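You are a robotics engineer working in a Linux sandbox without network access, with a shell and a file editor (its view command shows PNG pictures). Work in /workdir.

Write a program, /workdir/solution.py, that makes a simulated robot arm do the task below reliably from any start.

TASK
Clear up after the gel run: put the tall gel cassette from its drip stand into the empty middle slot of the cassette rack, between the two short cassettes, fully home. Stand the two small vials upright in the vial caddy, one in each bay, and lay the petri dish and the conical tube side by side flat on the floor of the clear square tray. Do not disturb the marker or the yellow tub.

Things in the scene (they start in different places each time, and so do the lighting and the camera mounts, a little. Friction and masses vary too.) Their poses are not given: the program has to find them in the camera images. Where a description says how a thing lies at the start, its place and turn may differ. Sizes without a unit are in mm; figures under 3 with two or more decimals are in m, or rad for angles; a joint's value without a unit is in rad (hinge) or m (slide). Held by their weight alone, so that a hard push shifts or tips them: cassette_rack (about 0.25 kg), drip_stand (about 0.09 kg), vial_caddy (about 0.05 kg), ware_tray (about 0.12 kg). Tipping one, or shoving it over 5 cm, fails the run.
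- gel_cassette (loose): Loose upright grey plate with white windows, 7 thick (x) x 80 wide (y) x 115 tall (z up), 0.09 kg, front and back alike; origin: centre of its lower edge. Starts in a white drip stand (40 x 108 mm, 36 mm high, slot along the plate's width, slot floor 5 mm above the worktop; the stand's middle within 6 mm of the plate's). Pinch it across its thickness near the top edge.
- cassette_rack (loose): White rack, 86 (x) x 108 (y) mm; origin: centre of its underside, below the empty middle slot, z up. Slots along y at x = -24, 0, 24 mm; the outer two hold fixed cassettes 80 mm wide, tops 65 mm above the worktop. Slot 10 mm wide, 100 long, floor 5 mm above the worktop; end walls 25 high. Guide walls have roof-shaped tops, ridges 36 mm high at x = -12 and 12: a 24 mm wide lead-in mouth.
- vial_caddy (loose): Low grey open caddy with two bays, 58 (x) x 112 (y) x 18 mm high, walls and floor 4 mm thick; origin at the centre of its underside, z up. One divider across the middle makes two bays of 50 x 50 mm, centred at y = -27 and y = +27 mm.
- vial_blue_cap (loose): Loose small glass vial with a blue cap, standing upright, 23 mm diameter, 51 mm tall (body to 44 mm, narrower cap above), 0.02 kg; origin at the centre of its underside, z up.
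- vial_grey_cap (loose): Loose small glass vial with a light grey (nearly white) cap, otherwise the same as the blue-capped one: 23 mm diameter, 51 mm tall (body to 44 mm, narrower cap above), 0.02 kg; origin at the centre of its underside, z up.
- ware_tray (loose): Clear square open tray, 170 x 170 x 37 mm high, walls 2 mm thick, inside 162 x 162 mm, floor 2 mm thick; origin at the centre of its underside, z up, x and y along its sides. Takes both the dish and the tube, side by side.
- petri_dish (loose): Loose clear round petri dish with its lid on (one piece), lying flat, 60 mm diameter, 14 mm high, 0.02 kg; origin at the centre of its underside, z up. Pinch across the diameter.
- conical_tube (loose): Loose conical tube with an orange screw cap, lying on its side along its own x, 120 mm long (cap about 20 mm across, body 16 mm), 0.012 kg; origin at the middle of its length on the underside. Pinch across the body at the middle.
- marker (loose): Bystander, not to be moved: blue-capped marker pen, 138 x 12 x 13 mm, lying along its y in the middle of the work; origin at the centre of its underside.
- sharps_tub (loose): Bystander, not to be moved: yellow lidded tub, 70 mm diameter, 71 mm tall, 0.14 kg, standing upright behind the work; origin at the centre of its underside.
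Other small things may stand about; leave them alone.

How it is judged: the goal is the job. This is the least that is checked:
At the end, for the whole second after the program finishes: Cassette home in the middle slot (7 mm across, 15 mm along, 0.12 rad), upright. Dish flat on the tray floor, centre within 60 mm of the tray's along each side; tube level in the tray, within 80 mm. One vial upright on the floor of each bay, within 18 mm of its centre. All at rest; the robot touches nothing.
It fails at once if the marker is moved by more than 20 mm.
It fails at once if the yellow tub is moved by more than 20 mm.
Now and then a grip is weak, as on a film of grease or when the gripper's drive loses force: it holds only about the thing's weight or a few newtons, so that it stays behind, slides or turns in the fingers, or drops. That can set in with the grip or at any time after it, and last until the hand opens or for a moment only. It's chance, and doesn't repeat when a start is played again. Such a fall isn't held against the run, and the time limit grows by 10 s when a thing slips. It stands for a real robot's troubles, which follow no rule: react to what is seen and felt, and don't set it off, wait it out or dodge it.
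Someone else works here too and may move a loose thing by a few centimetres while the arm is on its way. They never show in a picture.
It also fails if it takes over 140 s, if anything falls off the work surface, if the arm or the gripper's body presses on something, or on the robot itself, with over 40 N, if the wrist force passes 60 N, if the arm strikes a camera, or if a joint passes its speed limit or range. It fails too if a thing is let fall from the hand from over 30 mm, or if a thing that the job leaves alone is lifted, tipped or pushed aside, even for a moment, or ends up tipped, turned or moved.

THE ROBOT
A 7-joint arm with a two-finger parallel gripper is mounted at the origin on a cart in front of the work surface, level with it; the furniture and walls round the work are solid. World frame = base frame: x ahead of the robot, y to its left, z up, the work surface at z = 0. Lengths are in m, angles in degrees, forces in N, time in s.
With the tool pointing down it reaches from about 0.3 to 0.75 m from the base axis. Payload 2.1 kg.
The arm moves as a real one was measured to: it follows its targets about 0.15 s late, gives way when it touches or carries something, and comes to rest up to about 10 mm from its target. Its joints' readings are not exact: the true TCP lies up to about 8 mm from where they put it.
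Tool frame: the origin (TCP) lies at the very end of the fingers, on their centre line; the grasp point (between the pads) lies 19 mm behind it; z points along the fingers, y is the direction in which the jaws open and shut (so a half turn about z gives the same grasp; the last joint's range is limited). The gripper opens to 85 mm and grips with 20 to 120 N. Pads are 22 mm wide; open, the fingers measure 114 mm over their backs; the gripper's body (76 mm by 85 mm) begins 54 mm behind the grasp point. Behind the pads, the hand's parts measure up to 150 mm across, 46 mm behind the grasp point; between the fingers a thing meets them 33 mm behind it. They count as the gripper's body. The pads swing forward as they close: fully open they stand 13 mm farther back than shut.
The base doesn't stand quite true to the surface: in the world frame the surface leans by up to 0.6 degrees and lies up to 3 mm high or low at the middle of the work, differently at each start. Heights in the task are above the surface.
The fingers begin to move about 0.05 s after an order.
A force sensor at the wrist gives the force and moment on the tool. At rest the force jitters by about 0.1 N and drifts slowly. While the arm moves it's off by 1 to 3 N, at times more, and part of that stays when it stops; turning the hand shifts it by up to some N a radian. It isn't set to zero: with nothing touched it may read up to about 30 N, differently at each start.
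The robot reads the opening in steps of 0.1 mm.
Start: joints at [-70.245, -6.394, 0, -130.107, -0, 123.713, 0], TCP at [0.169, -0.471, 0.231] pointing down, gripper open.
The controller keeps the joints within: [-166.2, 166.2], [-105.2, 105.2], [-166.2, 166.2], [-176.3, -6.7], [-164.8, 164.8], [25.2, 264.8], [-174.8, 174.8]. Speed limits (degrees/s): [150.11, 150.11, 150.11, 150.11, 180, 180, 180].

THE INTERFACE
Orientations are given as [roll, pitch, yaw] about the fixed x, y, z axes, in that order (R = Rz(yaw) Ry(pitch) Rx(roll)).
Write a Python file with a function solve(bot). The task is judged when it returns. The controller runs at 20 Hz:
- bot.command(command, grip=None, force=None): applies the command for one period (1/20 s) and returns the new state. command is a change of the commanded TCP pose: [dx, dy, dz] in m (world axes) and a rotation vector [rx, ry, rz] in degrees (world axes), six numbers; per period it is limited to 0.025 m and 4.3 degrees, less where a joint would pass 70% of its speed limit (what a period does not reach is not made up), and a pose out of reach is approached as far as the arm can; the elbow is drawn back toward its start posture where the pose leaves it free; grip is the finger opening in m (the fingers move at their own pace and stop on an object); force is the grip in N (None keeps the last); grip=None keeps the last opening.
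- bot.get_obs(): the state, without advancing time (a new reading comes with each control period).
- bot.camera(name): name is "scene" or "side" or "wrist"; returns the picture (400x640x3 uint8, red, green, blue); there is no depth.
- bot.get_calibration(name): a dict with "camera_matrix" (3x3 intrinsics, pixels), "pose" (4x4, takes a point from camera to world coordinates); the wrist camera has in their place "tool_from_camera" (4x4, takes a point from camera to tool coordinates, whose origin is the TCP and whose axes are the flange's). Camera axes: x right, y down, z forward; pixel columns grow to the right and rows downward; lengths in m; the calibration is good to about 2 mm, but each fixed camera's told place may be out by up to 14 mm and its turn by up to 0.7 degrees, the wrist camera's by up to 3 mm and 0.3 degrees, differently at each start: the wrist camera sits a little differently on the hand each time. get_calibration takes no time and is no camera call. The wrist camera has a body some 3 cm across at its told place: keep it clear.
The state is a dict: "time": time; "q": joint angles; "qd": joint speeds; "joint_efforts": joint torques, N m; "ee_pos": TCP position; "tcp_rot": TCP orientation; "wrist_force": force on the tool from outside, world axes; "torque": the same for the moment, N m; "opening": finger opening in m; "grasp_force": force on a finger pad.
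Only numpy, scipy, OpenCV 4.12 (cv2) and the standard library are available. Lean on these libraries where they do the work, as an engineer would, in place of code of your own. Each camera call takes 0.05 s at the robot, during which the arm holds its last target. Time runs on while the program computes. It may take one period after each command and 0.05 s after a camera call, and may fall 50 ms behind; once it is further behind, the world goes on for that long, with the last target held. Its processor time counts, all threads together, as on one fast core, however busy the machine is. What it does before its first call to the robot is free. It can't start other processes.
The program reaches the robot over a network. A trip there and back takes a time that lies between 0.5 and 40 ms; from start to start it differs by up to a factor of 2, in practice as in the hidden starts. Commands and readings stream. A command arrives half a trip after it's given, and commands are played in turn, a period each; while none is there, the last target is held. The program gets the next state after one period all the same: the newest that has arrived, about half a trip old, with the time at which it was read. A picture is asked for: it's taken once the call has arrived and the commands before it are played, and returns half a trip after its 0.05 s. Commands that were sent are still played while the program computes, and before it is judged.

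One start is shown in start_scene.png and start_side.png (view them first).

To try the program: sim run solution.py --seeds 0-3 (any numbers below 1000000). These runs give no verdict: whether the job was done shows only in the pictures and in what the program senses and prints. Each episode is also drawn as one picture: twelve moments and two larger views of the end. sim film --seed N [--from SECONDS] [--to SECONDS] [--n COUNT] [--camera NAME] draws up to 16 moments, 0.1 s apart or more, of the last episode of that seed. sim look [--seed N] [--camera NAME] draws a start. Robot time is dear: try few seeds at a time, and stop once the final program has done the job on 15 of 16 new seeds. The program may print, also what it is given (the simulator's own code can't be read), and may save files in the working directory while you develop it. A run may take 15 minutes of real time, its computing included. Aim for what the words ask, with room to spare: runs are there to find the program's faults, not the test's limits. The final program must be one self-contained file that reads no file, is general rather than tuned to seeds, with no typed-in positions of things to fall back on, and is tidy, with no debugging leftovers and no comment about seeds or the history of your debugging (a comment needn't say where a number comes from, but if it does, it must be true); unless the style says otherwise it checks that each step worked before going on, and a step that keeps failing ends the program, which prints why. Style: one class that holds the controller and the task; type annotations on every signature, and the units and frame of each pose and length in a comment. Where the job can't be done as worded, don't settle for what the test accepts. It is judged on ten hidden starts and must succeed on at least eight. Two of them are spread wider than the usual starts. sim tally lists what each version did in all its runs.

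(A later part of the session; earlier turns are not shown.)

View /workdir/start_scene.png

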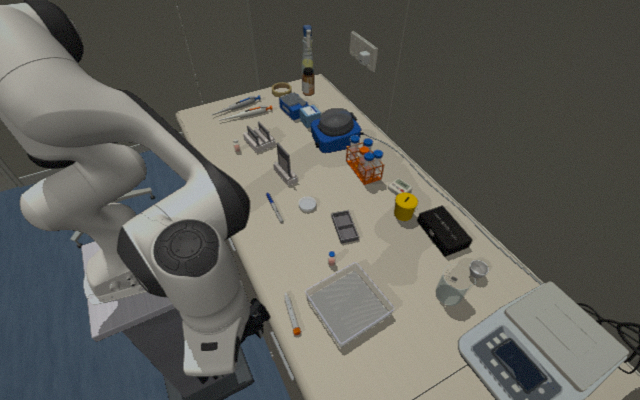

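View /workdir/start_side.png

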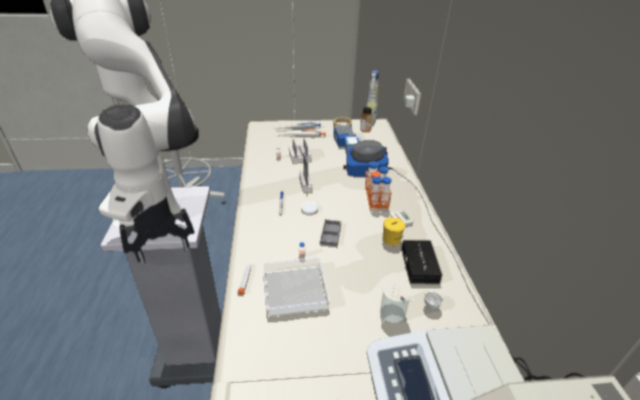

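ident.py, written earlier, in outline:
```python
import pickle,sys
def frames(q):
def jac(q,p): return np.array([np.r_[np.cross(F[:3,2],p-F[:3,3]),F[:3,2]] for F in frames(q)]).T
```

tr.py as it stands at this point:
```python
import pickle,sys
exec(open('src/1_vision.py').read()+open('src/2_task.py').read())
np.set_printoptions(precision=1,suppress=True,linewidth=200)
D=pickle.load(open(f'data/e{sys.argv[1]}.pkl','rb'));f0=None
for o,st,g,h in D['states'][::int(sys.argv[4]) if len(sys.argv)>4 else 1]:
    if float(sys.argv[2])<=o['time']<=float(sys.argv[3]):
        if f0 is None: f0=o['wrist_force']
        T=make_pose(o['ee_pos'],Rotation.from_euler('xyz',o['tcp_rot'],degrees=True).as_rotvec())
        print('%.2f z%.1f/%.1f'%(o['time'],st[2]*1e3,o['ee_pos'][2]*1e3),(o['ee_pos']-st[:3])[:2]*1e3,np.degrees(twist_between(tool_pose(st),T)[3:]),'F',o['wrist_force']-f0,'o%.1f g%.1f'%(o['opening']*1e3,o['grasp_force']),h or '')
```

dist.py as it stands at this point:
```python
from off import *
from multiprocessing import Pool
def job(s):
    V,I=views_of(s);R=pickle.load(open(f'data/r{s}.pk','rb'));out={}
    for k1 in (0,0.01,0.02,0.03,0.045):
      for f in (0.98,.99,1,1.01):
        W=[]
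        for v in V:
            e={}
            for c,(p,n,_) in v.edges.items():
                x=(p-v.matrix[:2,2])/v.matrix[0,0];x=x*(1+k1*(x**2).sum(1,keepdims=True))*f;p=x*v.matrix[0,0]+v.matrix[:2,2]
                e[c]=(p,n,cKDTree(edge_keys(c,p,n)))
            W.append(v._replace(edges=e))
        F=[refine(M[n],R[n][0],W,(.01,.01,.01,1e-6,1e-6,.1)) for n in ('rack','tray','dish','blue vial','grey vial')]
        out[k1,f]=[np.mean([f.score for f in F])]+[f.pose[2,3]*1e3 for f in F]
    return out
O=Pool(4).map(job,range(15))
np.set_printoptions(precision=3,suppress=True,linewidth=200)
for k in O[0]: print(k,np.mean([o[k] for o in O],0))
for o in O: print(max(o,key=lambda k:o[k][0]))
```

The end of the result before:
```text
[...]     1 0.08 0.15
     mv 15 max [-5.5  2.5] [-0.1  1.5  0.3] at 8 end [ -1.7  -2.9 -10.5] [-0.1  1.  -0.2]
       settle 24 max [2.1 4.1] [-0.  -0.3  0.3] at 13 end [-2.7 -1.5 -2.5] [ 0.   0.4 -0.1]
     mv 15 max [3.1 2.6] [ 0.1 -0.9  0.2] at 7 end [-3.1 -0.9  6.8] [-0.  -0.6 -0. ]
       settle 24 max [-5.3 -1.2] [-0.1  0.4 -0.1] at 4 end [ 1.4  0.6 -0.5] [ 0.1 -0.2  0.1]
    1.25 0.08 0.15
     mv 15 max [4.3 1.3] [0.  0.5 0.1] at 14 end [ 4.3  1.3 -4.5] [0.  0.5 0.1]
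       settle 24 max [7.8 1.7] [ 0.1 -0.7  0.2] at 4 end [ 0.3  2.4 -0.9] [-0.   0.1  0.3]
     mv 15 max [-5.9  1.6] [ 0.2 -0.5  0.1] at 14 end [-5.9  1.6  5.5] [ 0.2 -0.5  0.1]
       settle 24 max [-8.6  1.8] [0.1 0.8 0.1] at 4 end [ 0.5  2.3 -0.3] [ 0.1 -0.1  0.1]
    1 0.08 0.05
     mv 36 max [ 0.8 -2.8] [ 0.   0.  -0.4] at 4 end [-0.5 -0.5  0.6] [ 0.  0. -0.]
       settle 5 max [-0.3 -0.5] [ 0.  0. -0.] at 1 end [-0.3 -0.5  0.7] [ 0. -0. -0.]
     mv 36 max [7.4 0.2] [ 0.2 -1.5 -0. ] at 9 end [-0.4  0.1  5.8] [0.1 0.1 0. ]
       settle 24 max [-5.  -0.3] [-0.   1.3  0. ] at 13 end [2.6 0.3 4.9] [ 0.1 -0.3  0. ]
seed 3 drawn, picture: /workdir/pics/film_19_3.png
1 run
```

```bash
cd /workdir; cat > id2.py <<'E'
from ident import *
def fk(q): return frames(q)[-1]@make_pose((0,0,.28))
def ik(T,q):
    q=q.copy()
    for _ in range(4):
        P=fk(q);q+=np.linalg.pinv(jac(q,P[:3,3]))@twist_between(P,T)
    return q
L=pickle.load(open('data/mt.pkl','rb'))
t=np.array([l[0]['time'] for l in L]);q=np.radians([l[0]['q'] for l in L]);qc=np.array([ik(l[2],x) for l,x in zip(L,q)])
tau=np.array([l[0]['joint_efforts'] for l in L])
def plot(ys,H=300):
    im=np.full((H,2000,3),255,np.uint8);lo=min(y.min() for y in ys);hi=max(y.max() for y in ys)
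    for g in np.arange(np.ceil(lo*2)/2,hi,.5): cv2.line(im,(0,int(H-5-(g-lo)/(hi-lo)*(H-10))),(2000,int(H-5-(g-lo)/(hi-lo)*(H-10))),(225,225,225))
    for y,c in zip(ys,[(255,0,0),(0,0,255),(0,160,0)]): cv2.polylines(im,[np.c_[np.linspace(0,1999,len(y)),H-5-(y-lo)/(hi-lo)*(H-10)].astype(np.int32)],False,c,1,cv2.LINE_AA)
    return im
if __name__=='__main__':
  s=slice(440,790);cv2.imwrite('m.png',np.vstack([plot([np.degrees(qc[s,j]),np.degrees(q[s,j])],400) for j in (1,3,5,4)]))
E
python3 id2.py
```

View /workdir/m.png

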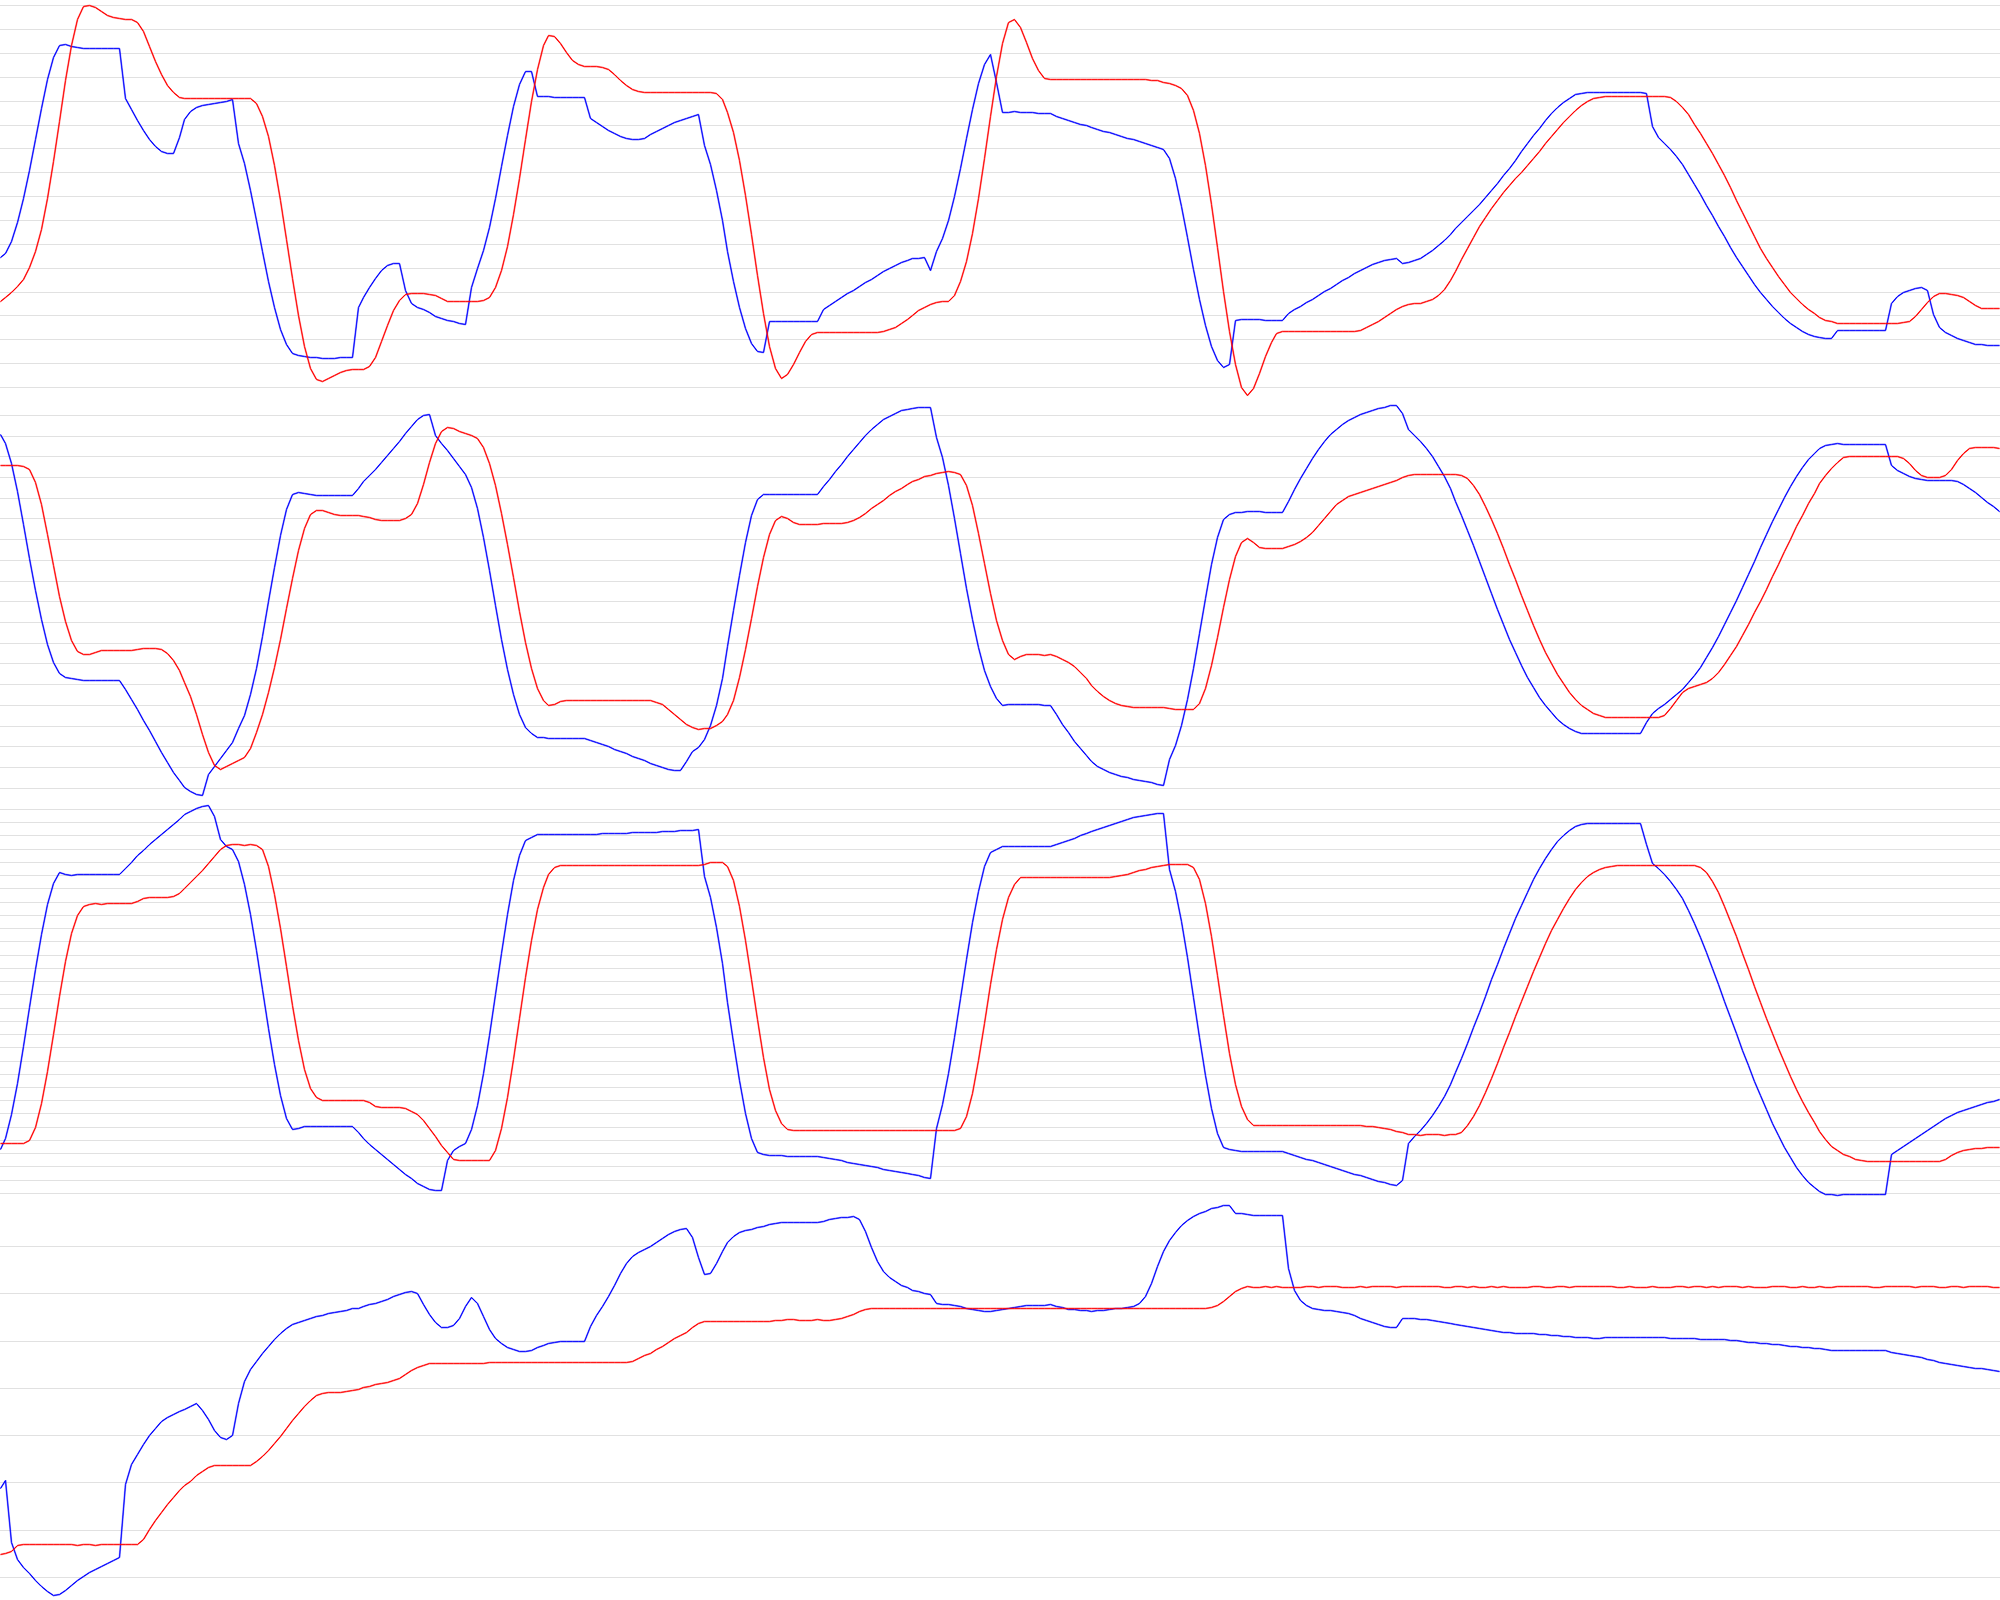

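```bash
cd /workdir; cat > id3.py <<'E'
from id2 import *
from scipy.optimize import least_squares
np.set_printoptions(precision=2,suppress=True,linewidth=200)
def KK(q,kx=750,kr=15,kq=np.array([40,30,50,25,35,25,10.]),off=.107):
    J=jac(q,(frames(q)[-1]@np.r_[0,0,off,1])[:3]);return J.T@np.diag([kx]*3+[kr]*3)@J+np.diag(kq)
if __name__=='__main__':
  f=np.array([KK(a)@(b-a) for a,b in zip(q,qc)])
  s=slice(440,790);v=np.gradient(q,t,axis=0)
  cv2.imwrite('m.png',np.vstack([plot([f[s,j],tau[s,j]-tau[s,j].mean(),np.clip(v[s,j]*30,-2,2)],400) for j in (1,3,5,4)]))
E
python3 id3.py
```

View /workdir/m.png

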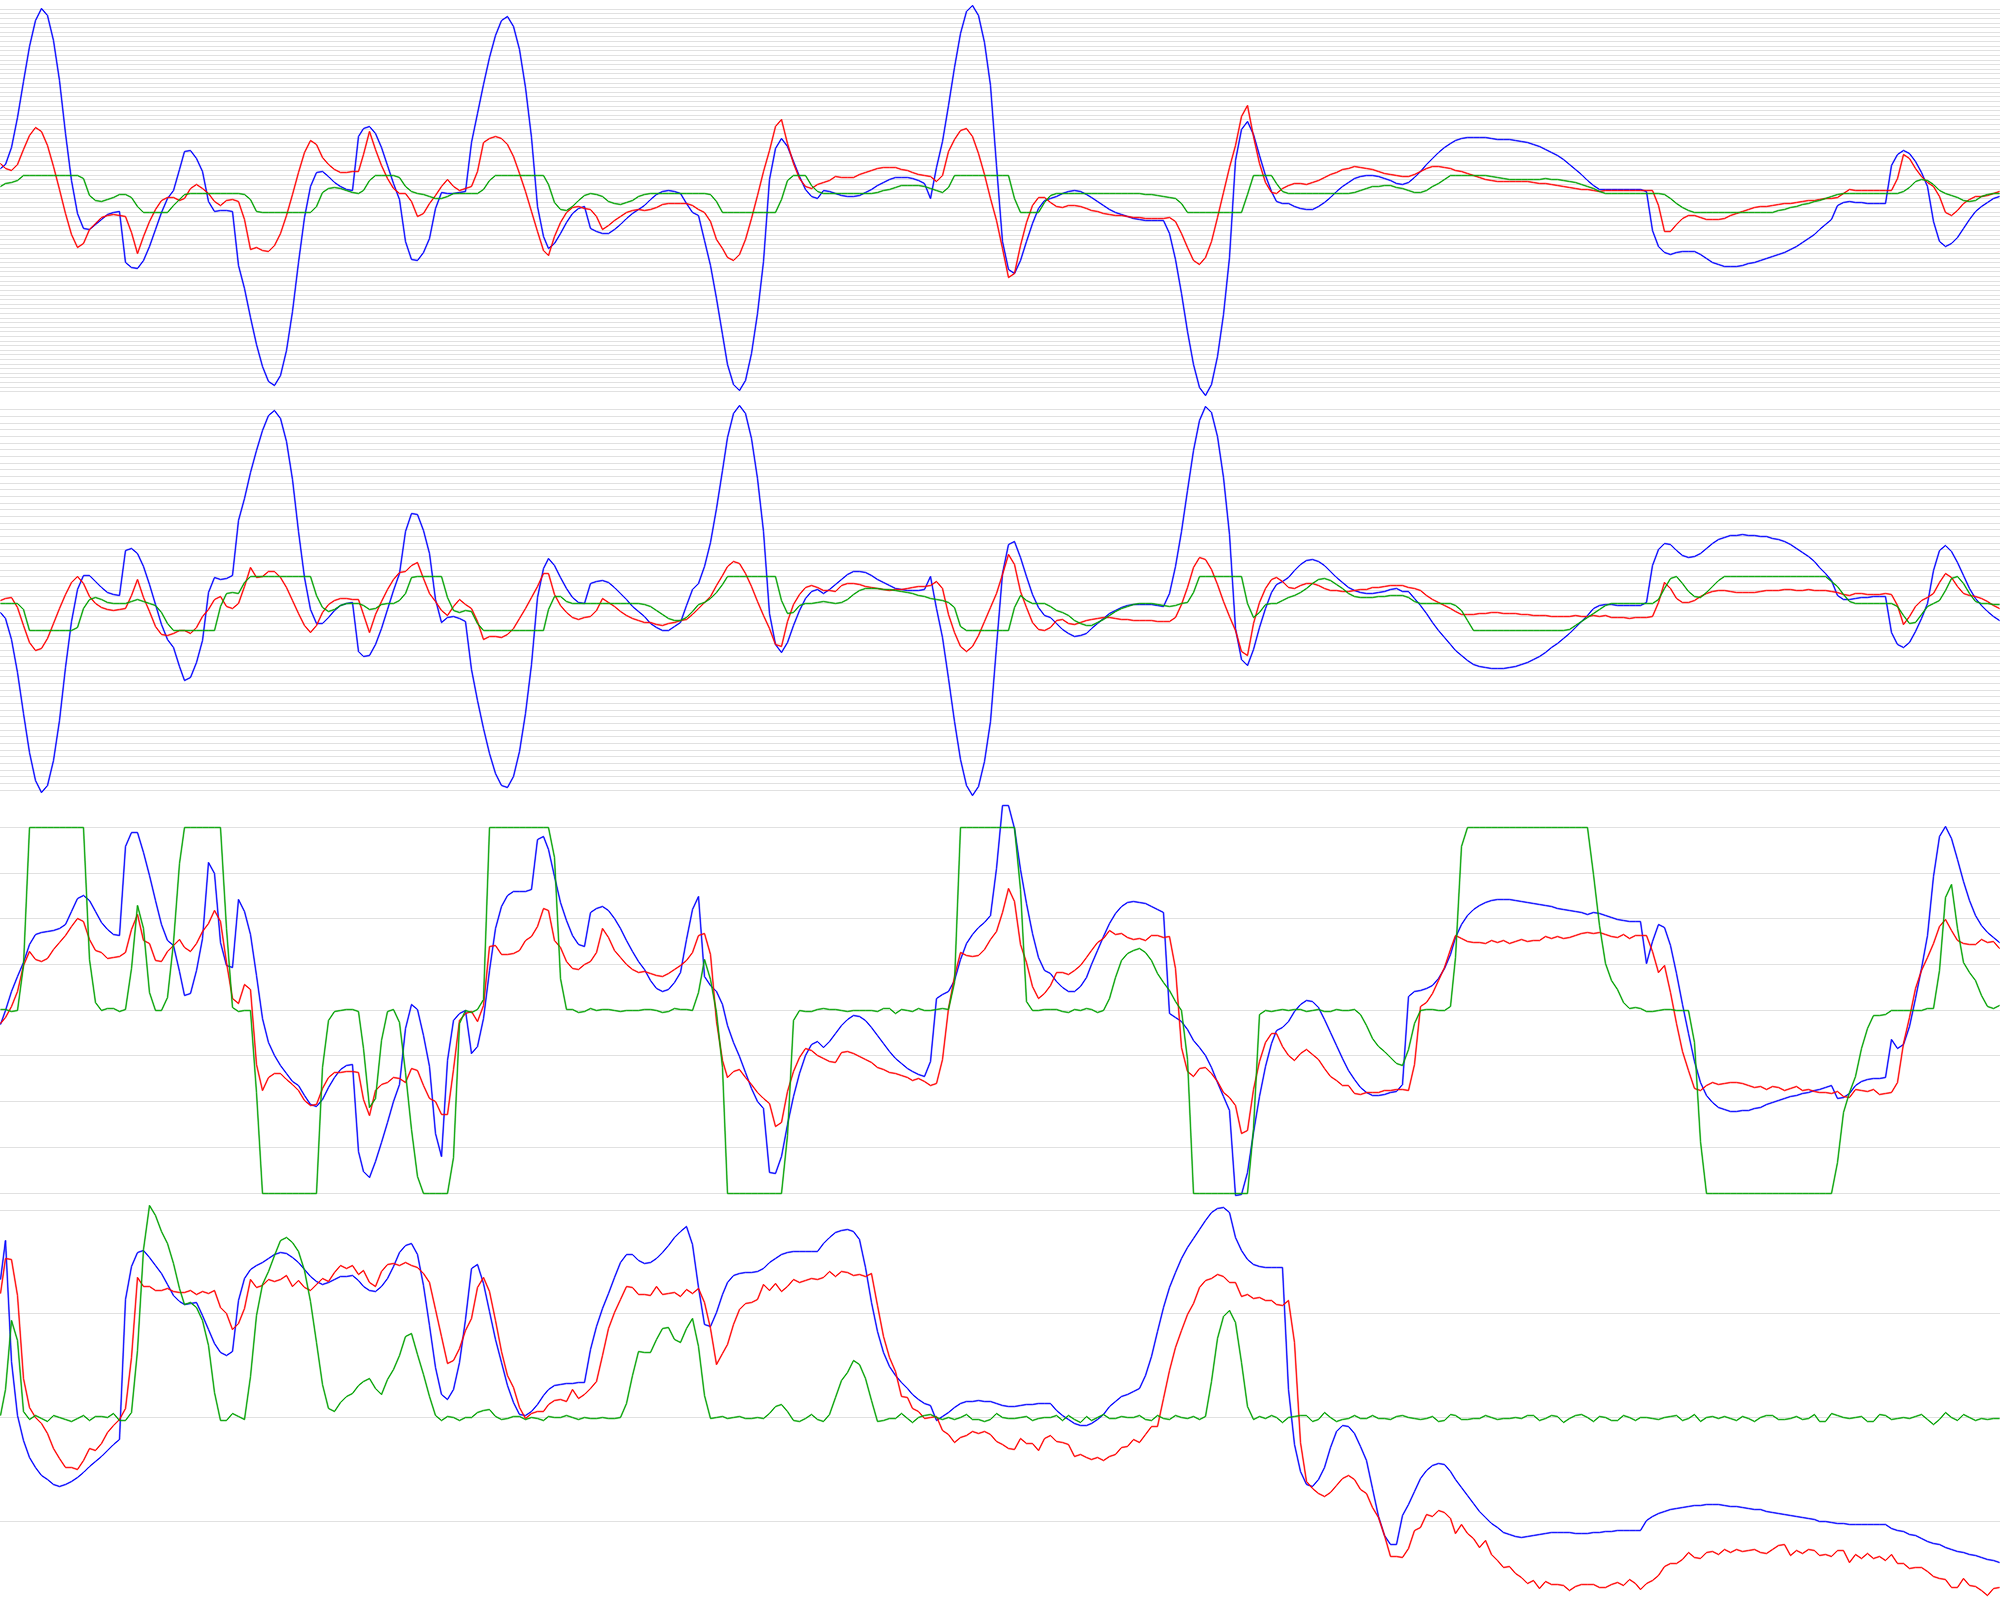

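```bash
cd /workdir; cat > id4.py <<'E'
from id2 import *
np.set_printoptions(precision=2,suppress=True,linewidth=200)
def grav(q):
    F=frames(q);C=[]
    for i in range(1,7):
      for k in range(4):
        if k==3: p=F[i][:3,3];c=[np.cross(F[j][:3,2],p-F[j][:3,3])[2]*(j<=i) for j in range(7)]
        else: c=[np.cross(F[j][:3,2],F[i][:3,k])[2]*(j<=i) for j in range(7)]
        C.append(c)
    return np.array(C).T*9.81
v=np.radians([l[0]['qd'] for l in L]);G=np.array([grav(x) for x in q])
if __name__=='__main__':
 for off in (.107,.2,.28):
  J=np.array([jac(x,(frames(x)[-1]@np.r_[0,0,off,1])[:3]) for x in q]);A=np.einsum('nki,nkj->nij',J[:,:3],J[:,:3]);B=np.einsum('nki,nkj->nij',J[:,3:],J[:,3:])
  for d in (1,1.5,2,2.5):
    qd=np.array([np.interp(np.arange(len(t))-d,np.arange(len(t)),qc[:,j]) for j in range(7)]).T;e=qd-q
    cols=lambda x:[np.einsum('nij,nj->ni',A,x)[...,None],np.einsum('nij,nj->ni',B,x)[...,None],x[:,:,None]*np.eye(7)]
    X=np.concatenate(cols(e)+cols(-v)+[G],2)[80:];x=np.linalg.lstsq(X.reshape(-1,X.shape[2]),tau[80:].ravel(),rcond=None)[0]
    print(off,d,(X@x-tau[80:]).std(0),x[:9],x[9:18])
    if off==.107 and d==1.5: xg=x[18:]
 r=tau-G@xg;a=np.gradient(v,t,axis=0)
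 for j in range(7):
    m=abs(v[:,j])>.015;X=np.c_[np.sign(v[:,j]),v[:,j],np.ones(len(v)),a][m];x=np.linalg.lstsq(X,r[m,j],rcond=None)[0];print(j,m.sum(),x,(X@x-r[m,j]).std())
E
python3 id4.py
```

```text
0.107 1 [0.35 0.45 0.38 0.33 0.2  0.19 0.06] [532.1    8.96 -33.65  35.63 -66.02  21.24  45.49  22.61  12.54] [27.78  2.77 -2.68  7.1  -6.5   5.94 -1.45  2.36 -0.71]
0.107 1.5 [0.3  0.2  0.37 0.13 0.2  0.09 0.05] [717.15  13.76 -32.59  29.42 -78.39  24.34  43.11  24.47  10.9 ] [33.7   3.07 -2.85  6.49 -7.45  6.03 -1.45  2.3  -1.01]
0.107 2 [0.31 0.34 0.41 0.26 0.2  0.08 0.06] [898.13  12.66 -24.88  20.92 -87.05  27.74  43.29  27.26  11.49] [33.76  2.5  -4.01  5.84 -9.43  5.76 -0.99  2.17 -0.96]
0.107 2.5 [0.37 0.64 0.47 0.49 0.21 0.14 0.07] [995.36   9.17 -23.32  18.07 -95.1   28.98  45.34  29.59  12.9 ] [19.79  1.49 -4.04  5.84 -8.53  4.99 -0.17  1.73 -0.33]
0.2 1 [0.45 0.44 0.47 0.38 0.24 0.26 0.08] [464.13   2.56 -20.96  56.42 -50.71  18.51  45.75  23.4   15.38] [21.05  1.6  -1.28  9.25 -4.48  5.26 -2.26  2.79  0.14]
0.2 1.5 [0.45 0.22 0.49 0.3  0.24 0.22 0.07] [602.27   3.53 -17.62  59.91 -56.73  19.87  44.8   26.2   15.34] [24.31  1.63 -1.64  9.24 -5.17  4.99 -2.13  2.93 -0.15]
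0.2 2 [0.49 0.42 0.54 0.44 0.24 0.25 0.09] [708.91  -1.13 -10.49  63.   -58.09  21.74  46.58  29.93  17.43] [21.27  1.06 -2.92  9.02 -6.65  4.5  -2.01  2.94 -0.28]
0.2 2.5 [0.54 0.71 0.58 0.61 0.24 0.27 0.11] [743.38  -5.77 -11.04  67.39 -60.89  22.95  48.98  32.69  19.39] [ 7.92  0.5  -3.06  8.58 -5.75  3.9  -2.11  2.52 -0.1 ]
0.28 1 [0.55 0.45 0.55 0.52 0.28 0.32 0.11] [371.62  -4.88  -9.18  74.17 -34.35  20.25  44.96  23.16  18.73] [12.33  0.42 -0.61 11.12 -3.39  5.27 -4.03  2.88  0.75]
0.28 1.5 [0.58 0.34 0.59 0.53 0.29 0.31 0.12] [452.98  -7.22  -6.85  83.99 -35.98  21.35  45.    26.42  20.01] [12.51  0.27 -1.23 11.43 -3.91  4.84 -4.3   3.07  0.46]
0.28 2 [0.62 0.57 0.63 0.65 0.29 0.31 0.15] [487.61 -13.58  -4.7   92.46 -33.91  22.9   47.62  30.54  22.79] [ 7.17 -0.15 -2.46 11.19 -4.88  4.32 -5.02  3.07  0.18]
0.28 2.5 [0.66 0.85 0.66 0.76 0.29 0.32 0.17] [475.23 -17.77  -9.51  97.92 -34.75  24.39  49.89  33.35  24.59] [-3.83 -0.26 -2.49 10.08 -4.04  3.82 -6.13  2.59  0.01]
0 269 [ 0.83  0.45 -0.09  1.35 -0.02  1.15  0.07 -0.48 -0.01  0.05] 0.2408817175295763
1 445 [ 1.47  1.3  -0.75  0.57  2.39 -0.52 -1.47  0.73 -0.33 -0.37] 0.6120018728410332
2 284 [ 0.95 -0.46  0.59  0.85  0.13  1.46  0.31 -0.7   0.05  0.56] 0.6806684670078081
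3 510 [ 0.74  0.55  0.24  0.03 -1.12  0.22  1.35  0.16  0.27  0.14] 0.20947058003943034
4 99 [ 1.03  2.72  0.04 -0.03  0.1  -0.45  0.15  0.53  0.03 -0.04] 0.19659630604672007
5 359 [ 0.84 -0.2   0.1  -0.03 -0.14  0.02  0.2  -0.03  0.11  0.05] 0.05056896329216314
6 114 [ 0.37  0.13  0.   -0.01 -0.   -0.01 -0.01 -0.02 -0.    0.05] 0.01384628352793039
```

```bash
cd /workdir; cat > armsim.py <<'E'
import pickle,numpy as np
exec(open('src/1_vision.py').read())
from ident import frames,jac
def fk(q): return frames(q)[-1]@make_pose((0,0,.28))
LM=[(4.97,(0,0,-.05),.01),(.65,(0,-.03,0),.01),(3.23,(.027,.04,-.066),.03),(3.59,(-.053,.104,.027),.025),(1.23,(-.012,.041,-.038),.025),(1.67,(.06,-.014,-.01),.004),(1.85,(0,0,.13),.006)]
class Arm:
    def __init__(s,q,f=(.8,1.15,.9,.75,.7,.84,.37),old=.3):
        s.q=np.array(q);s.v=np.zeros(7);s.qc=s.q.copy();s.T=fk(s.q);s.hist=[s.qc.copy()]*3;s.f=np.array(f);s.t=0;s.old=old;s.rd=s.q.copy()
    def advance(s,qc):
        s.hist=s.hist[1:]+[qc.copy()];F=frames(s.q);M=np.eye(7)*.05
        for i,(m,c,I) in enumerate(LM):
            J=jac(s.q,(F[i]@np.r_[c,1])[:3]);J[:,i+1:]=0;M+=m*J[:3].T@J[:3]+I*J[3:].T@J[3:]
        J=jac(s.q,(F[-1]@np.r_[0,0,.107,1])[:3]);K=J.T@np.diag([750]*3+[15]*3)@J+np.diag([40,30,50,25,35,25,10]);D=J.T@np.diag([37]*3+[2]*3)@J+np.diag([4,6,5,5,3,2,1])
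        h=.005;A=M+h*D
        for k in range(10):
            u=.4+s.old+k/10-.3;tg=s.hist[0]+(s.hist[1]-s.hist[0])*min(u,1)+(s.hist[2]-s.hist[1])*max(u-1,0)
            b=M@s.v+h*K@(tg-s.q);v=s.v.copy()
            for _ in range(12):
                for j in range(7):
                    r=b[j]-A[j]@v+A[j,j]*v[j];v[j]=np.sign(r)*max(abs(r)-h*s.f[j],0)/A[j,j]
            s.v=v;s.q=s.q+h*v
            if k==9-round(s.old*10): s.rd=s.q.copy()
        s.t+=.05
    def get_calibration(s,n): return dict(camera_matrix=np.eye(3),tool_from_camera=np.eye(4))
    def get_obs(s):
        T=fk(s.rd);return dict(time=s.t,q=np.degrees(s.rd),ee_pos=T[:3,3],tcp_rot=Rotation.from_matrix(T[:3,:3]).as_euler('xyz',degrees=True),opening=.085,wrist_force=np.zeros(3),grasp_force=0)
    def command(s,c,grip=None,force=None):
        s.T[:3,3]+=c[:3];s.T[:3,:3]=cv2.Rodrigues(np.radians(c[3:]))[0]@s.T[:3,:3];q0=s.qc.copy()
        for _ in range(3):
            P=fk(s.qc);s.qc=s.qc+np.linalg.pinv(jac(s.qc,P[:3,3]))@twist_between(P,s.T)
        s.peak=max(getattr(s,'peak',0),np.max(abs(s.qc-q0)*20/np.radians([150]*4+[180]*3)),np.linalg.norm(c[:3])/.025*.7,np.linalg.norm(c[3:])/4.3*.7)
        s.advance(s.qc);return s.get_obs()
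if __name__=='__main__':
    from id2 import q,qc,plot
    a=Arm(q[430]);a.hist=list(qc[428:431]);Q=[]
    for i in range(431,790): a.advance(qc[i]);Q.append(a.rd)
    Q=np.array(Q);print(np.degrees(Q-q[431:790]).std(0))
    cv2.imwrite('m.png',np.vstack([plot([np.degrees(x) for x in(qc[431:790,j],q[431:790,j],Q[:,j])],300) for j in (1,3,5)]))
E
python3 armsim.py
```

View /workdir/m.png

```text
Traceback (most recent call last):
  File "/workdir/armsim.py", line 36, in <module>
    for i in range(431,790): a.advance(qc[i]);Q.append(a.rd)
                                       ~~^^^
IndexError: index 776 is out of bounds for axis 0 with size 776
```

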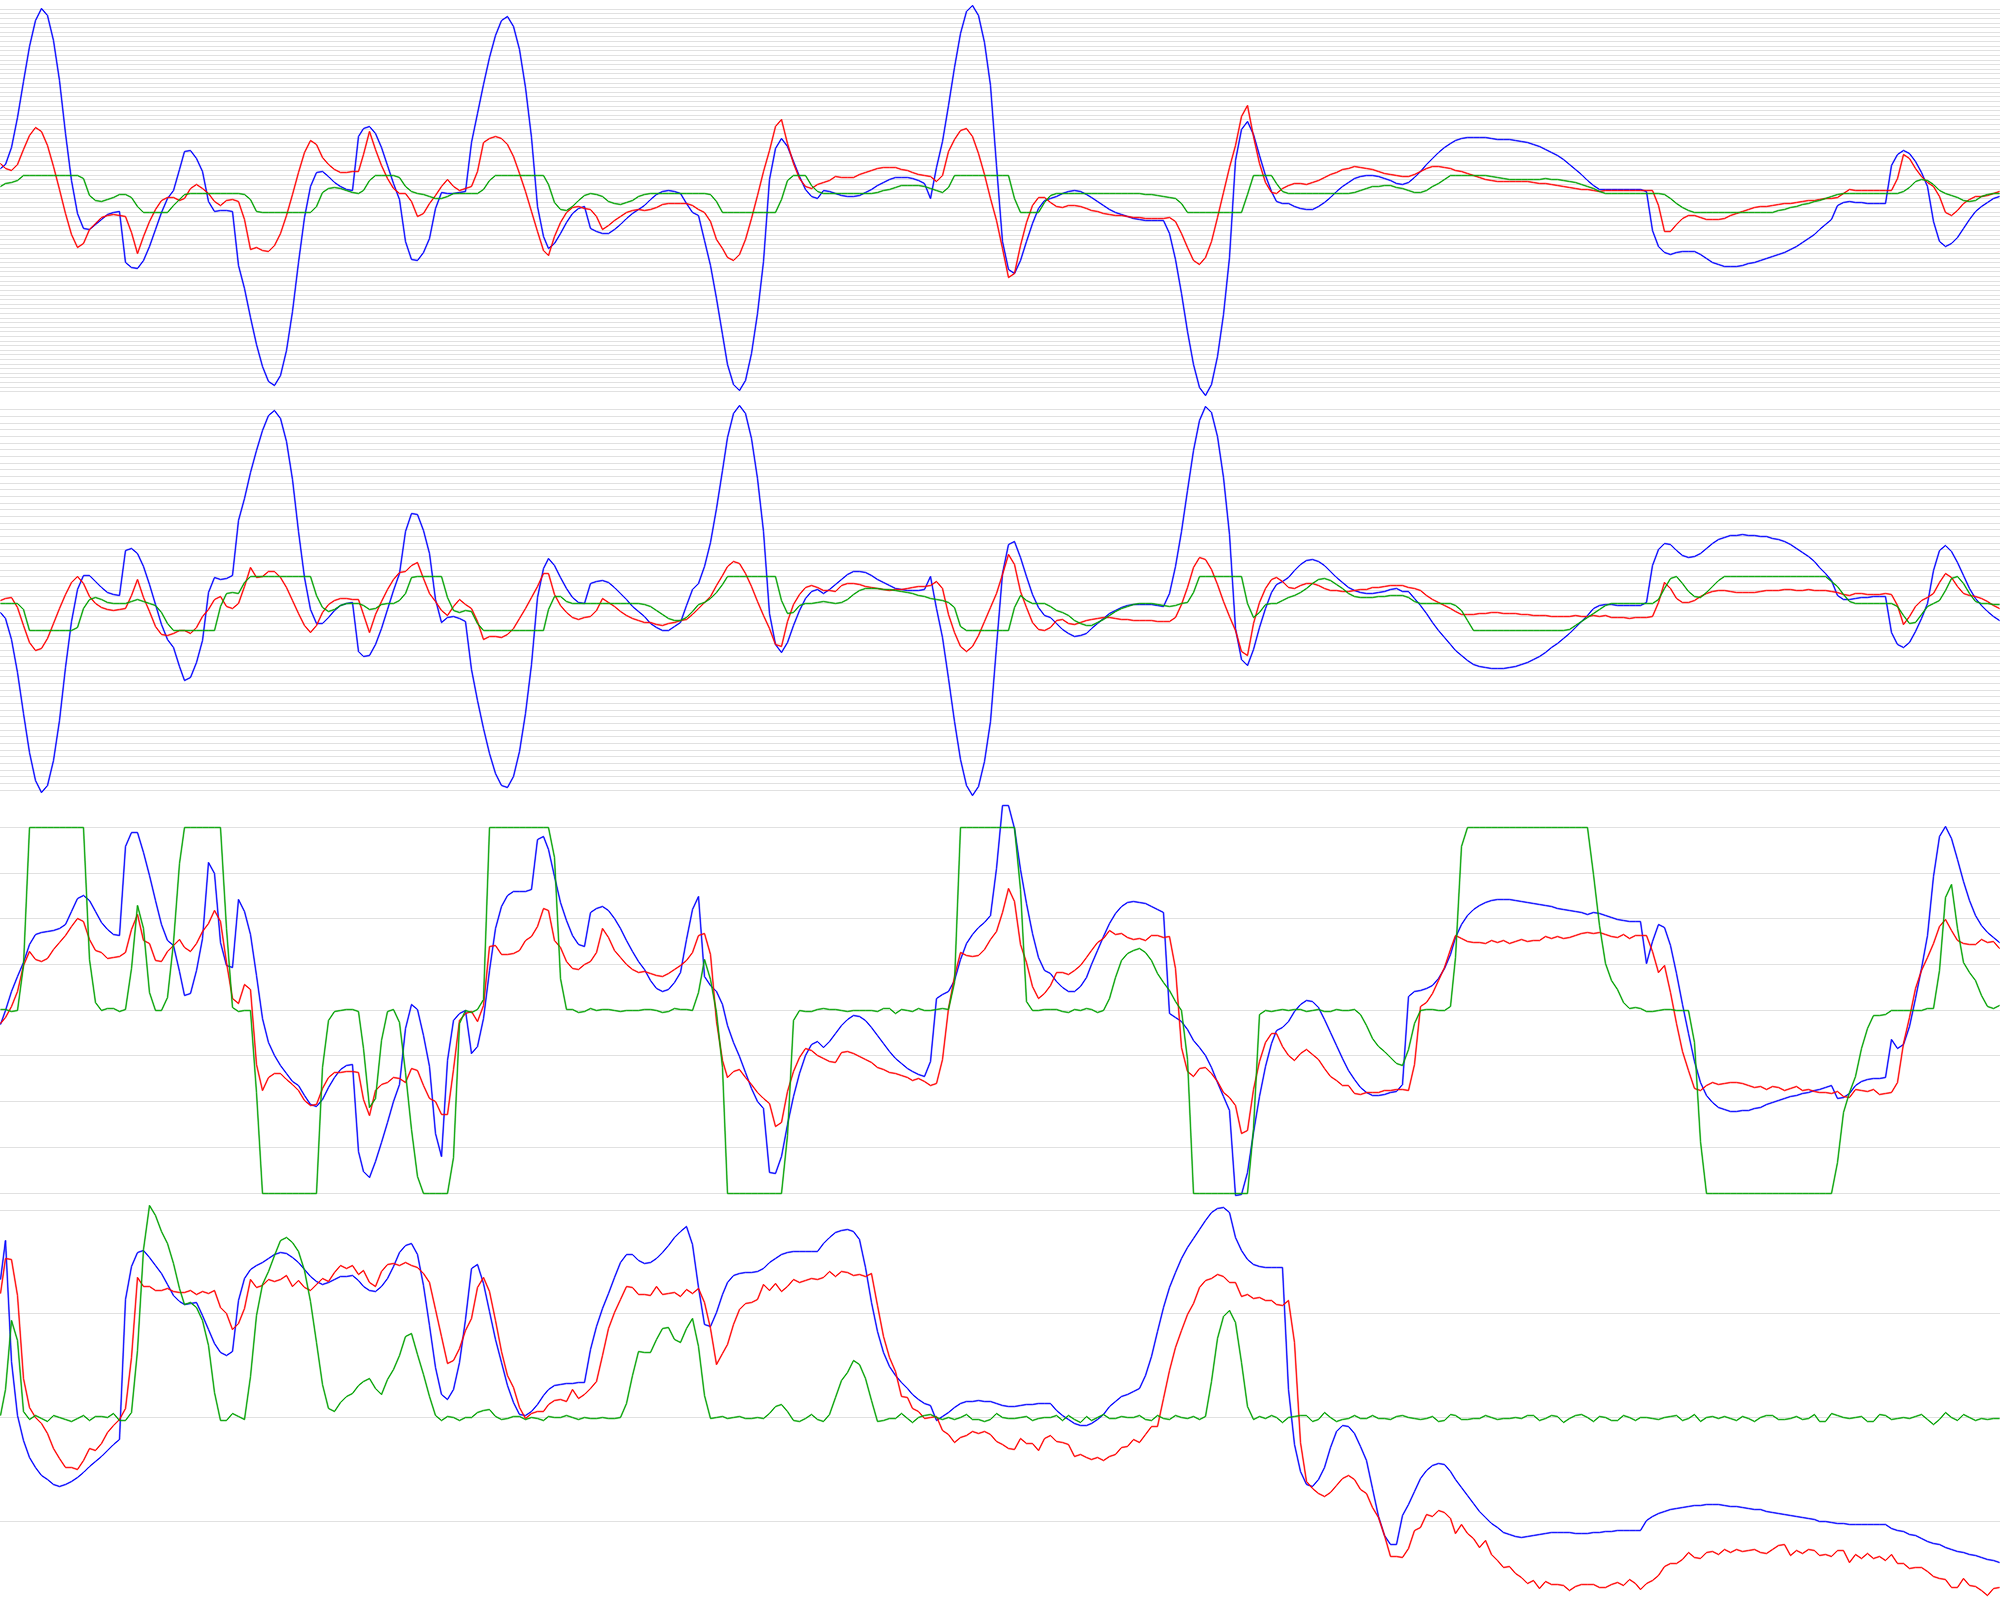

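```bash
cd /workdir; python3 - <<'E'
s=open('armsim.py').read()
s=s.replace("[s.qc.copy()]*3;","[s.qc.copy()]*4;s.d=1.3;")
a=s.index("            u=.4+");b=s.index("            b=M@")
s=s[:a]+"            u=2+(k+1)/10-s.d;i=int(u);tg=s.hist[i]+(s.hist[min(i+1,3)]-s.hist[i])*(u-i)\n"+s[b:]
s=s[:s.index("    a=Arm(q[430])")]+'''    from multiprocessing import Pool
    def run(p):
        a=Arm(q[430],f=p[:7]);a.d=p[7];a.hist=list(qc[427:431]);Q=[]
        for i in range(431,776): a.advance(qc[i]);Q.append(a.rd)
        return np.array(Q)
    p=np.array([.8,1.15,.9,.75,.7,.84,.37,1.3]);ix=[1,3,4,5,7];J=[1,3,4,5]
    with Pool(4) as P:
      for it in range(3):
        R=P.map(run,[p]+[p+.05*np.eye(8)[i] for i in ix]);Q=R[0];print(p,np.degrees(Q-q[431:]).std(0))
        p[ix]+=np.linalg.lstsq(np.array([(r-Q)[:,J].ravel()/.05 for r in R[1:]]).T,(q[431:]-Q)[:,J].ravel(),rcond=None)[0]
    cv2.imwrite('m.png',np.vstack([plot([np.degrees(x) for x in(qc[431:790,j],q[431:790,j],Q[:,j])],300) for j in (1,3,5)]))
'''
open('armsim.py','w').write(s)
E
OMP_NUM_THREADS=1 python3 armsim.py
```

View /workdir/m.png

```text
[0.8  1.15 0.9  0.75 0.7  0.84 0.37 1.3 ] [0.552 0.222 0.6   0.146 0.165 0.127 0.105]
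[0.8   1.543 0.9   0.789 0.671 0.865 0.37  1.513] [0.558 0.069 0.606 0.077 0.157 0.03  0.098]
[0.8   1.615 0.9   0.724 0.639 0.878 0.37  1.524] [0.559 0.054 0.605 0.062 0.151 0.028 0.092]
```

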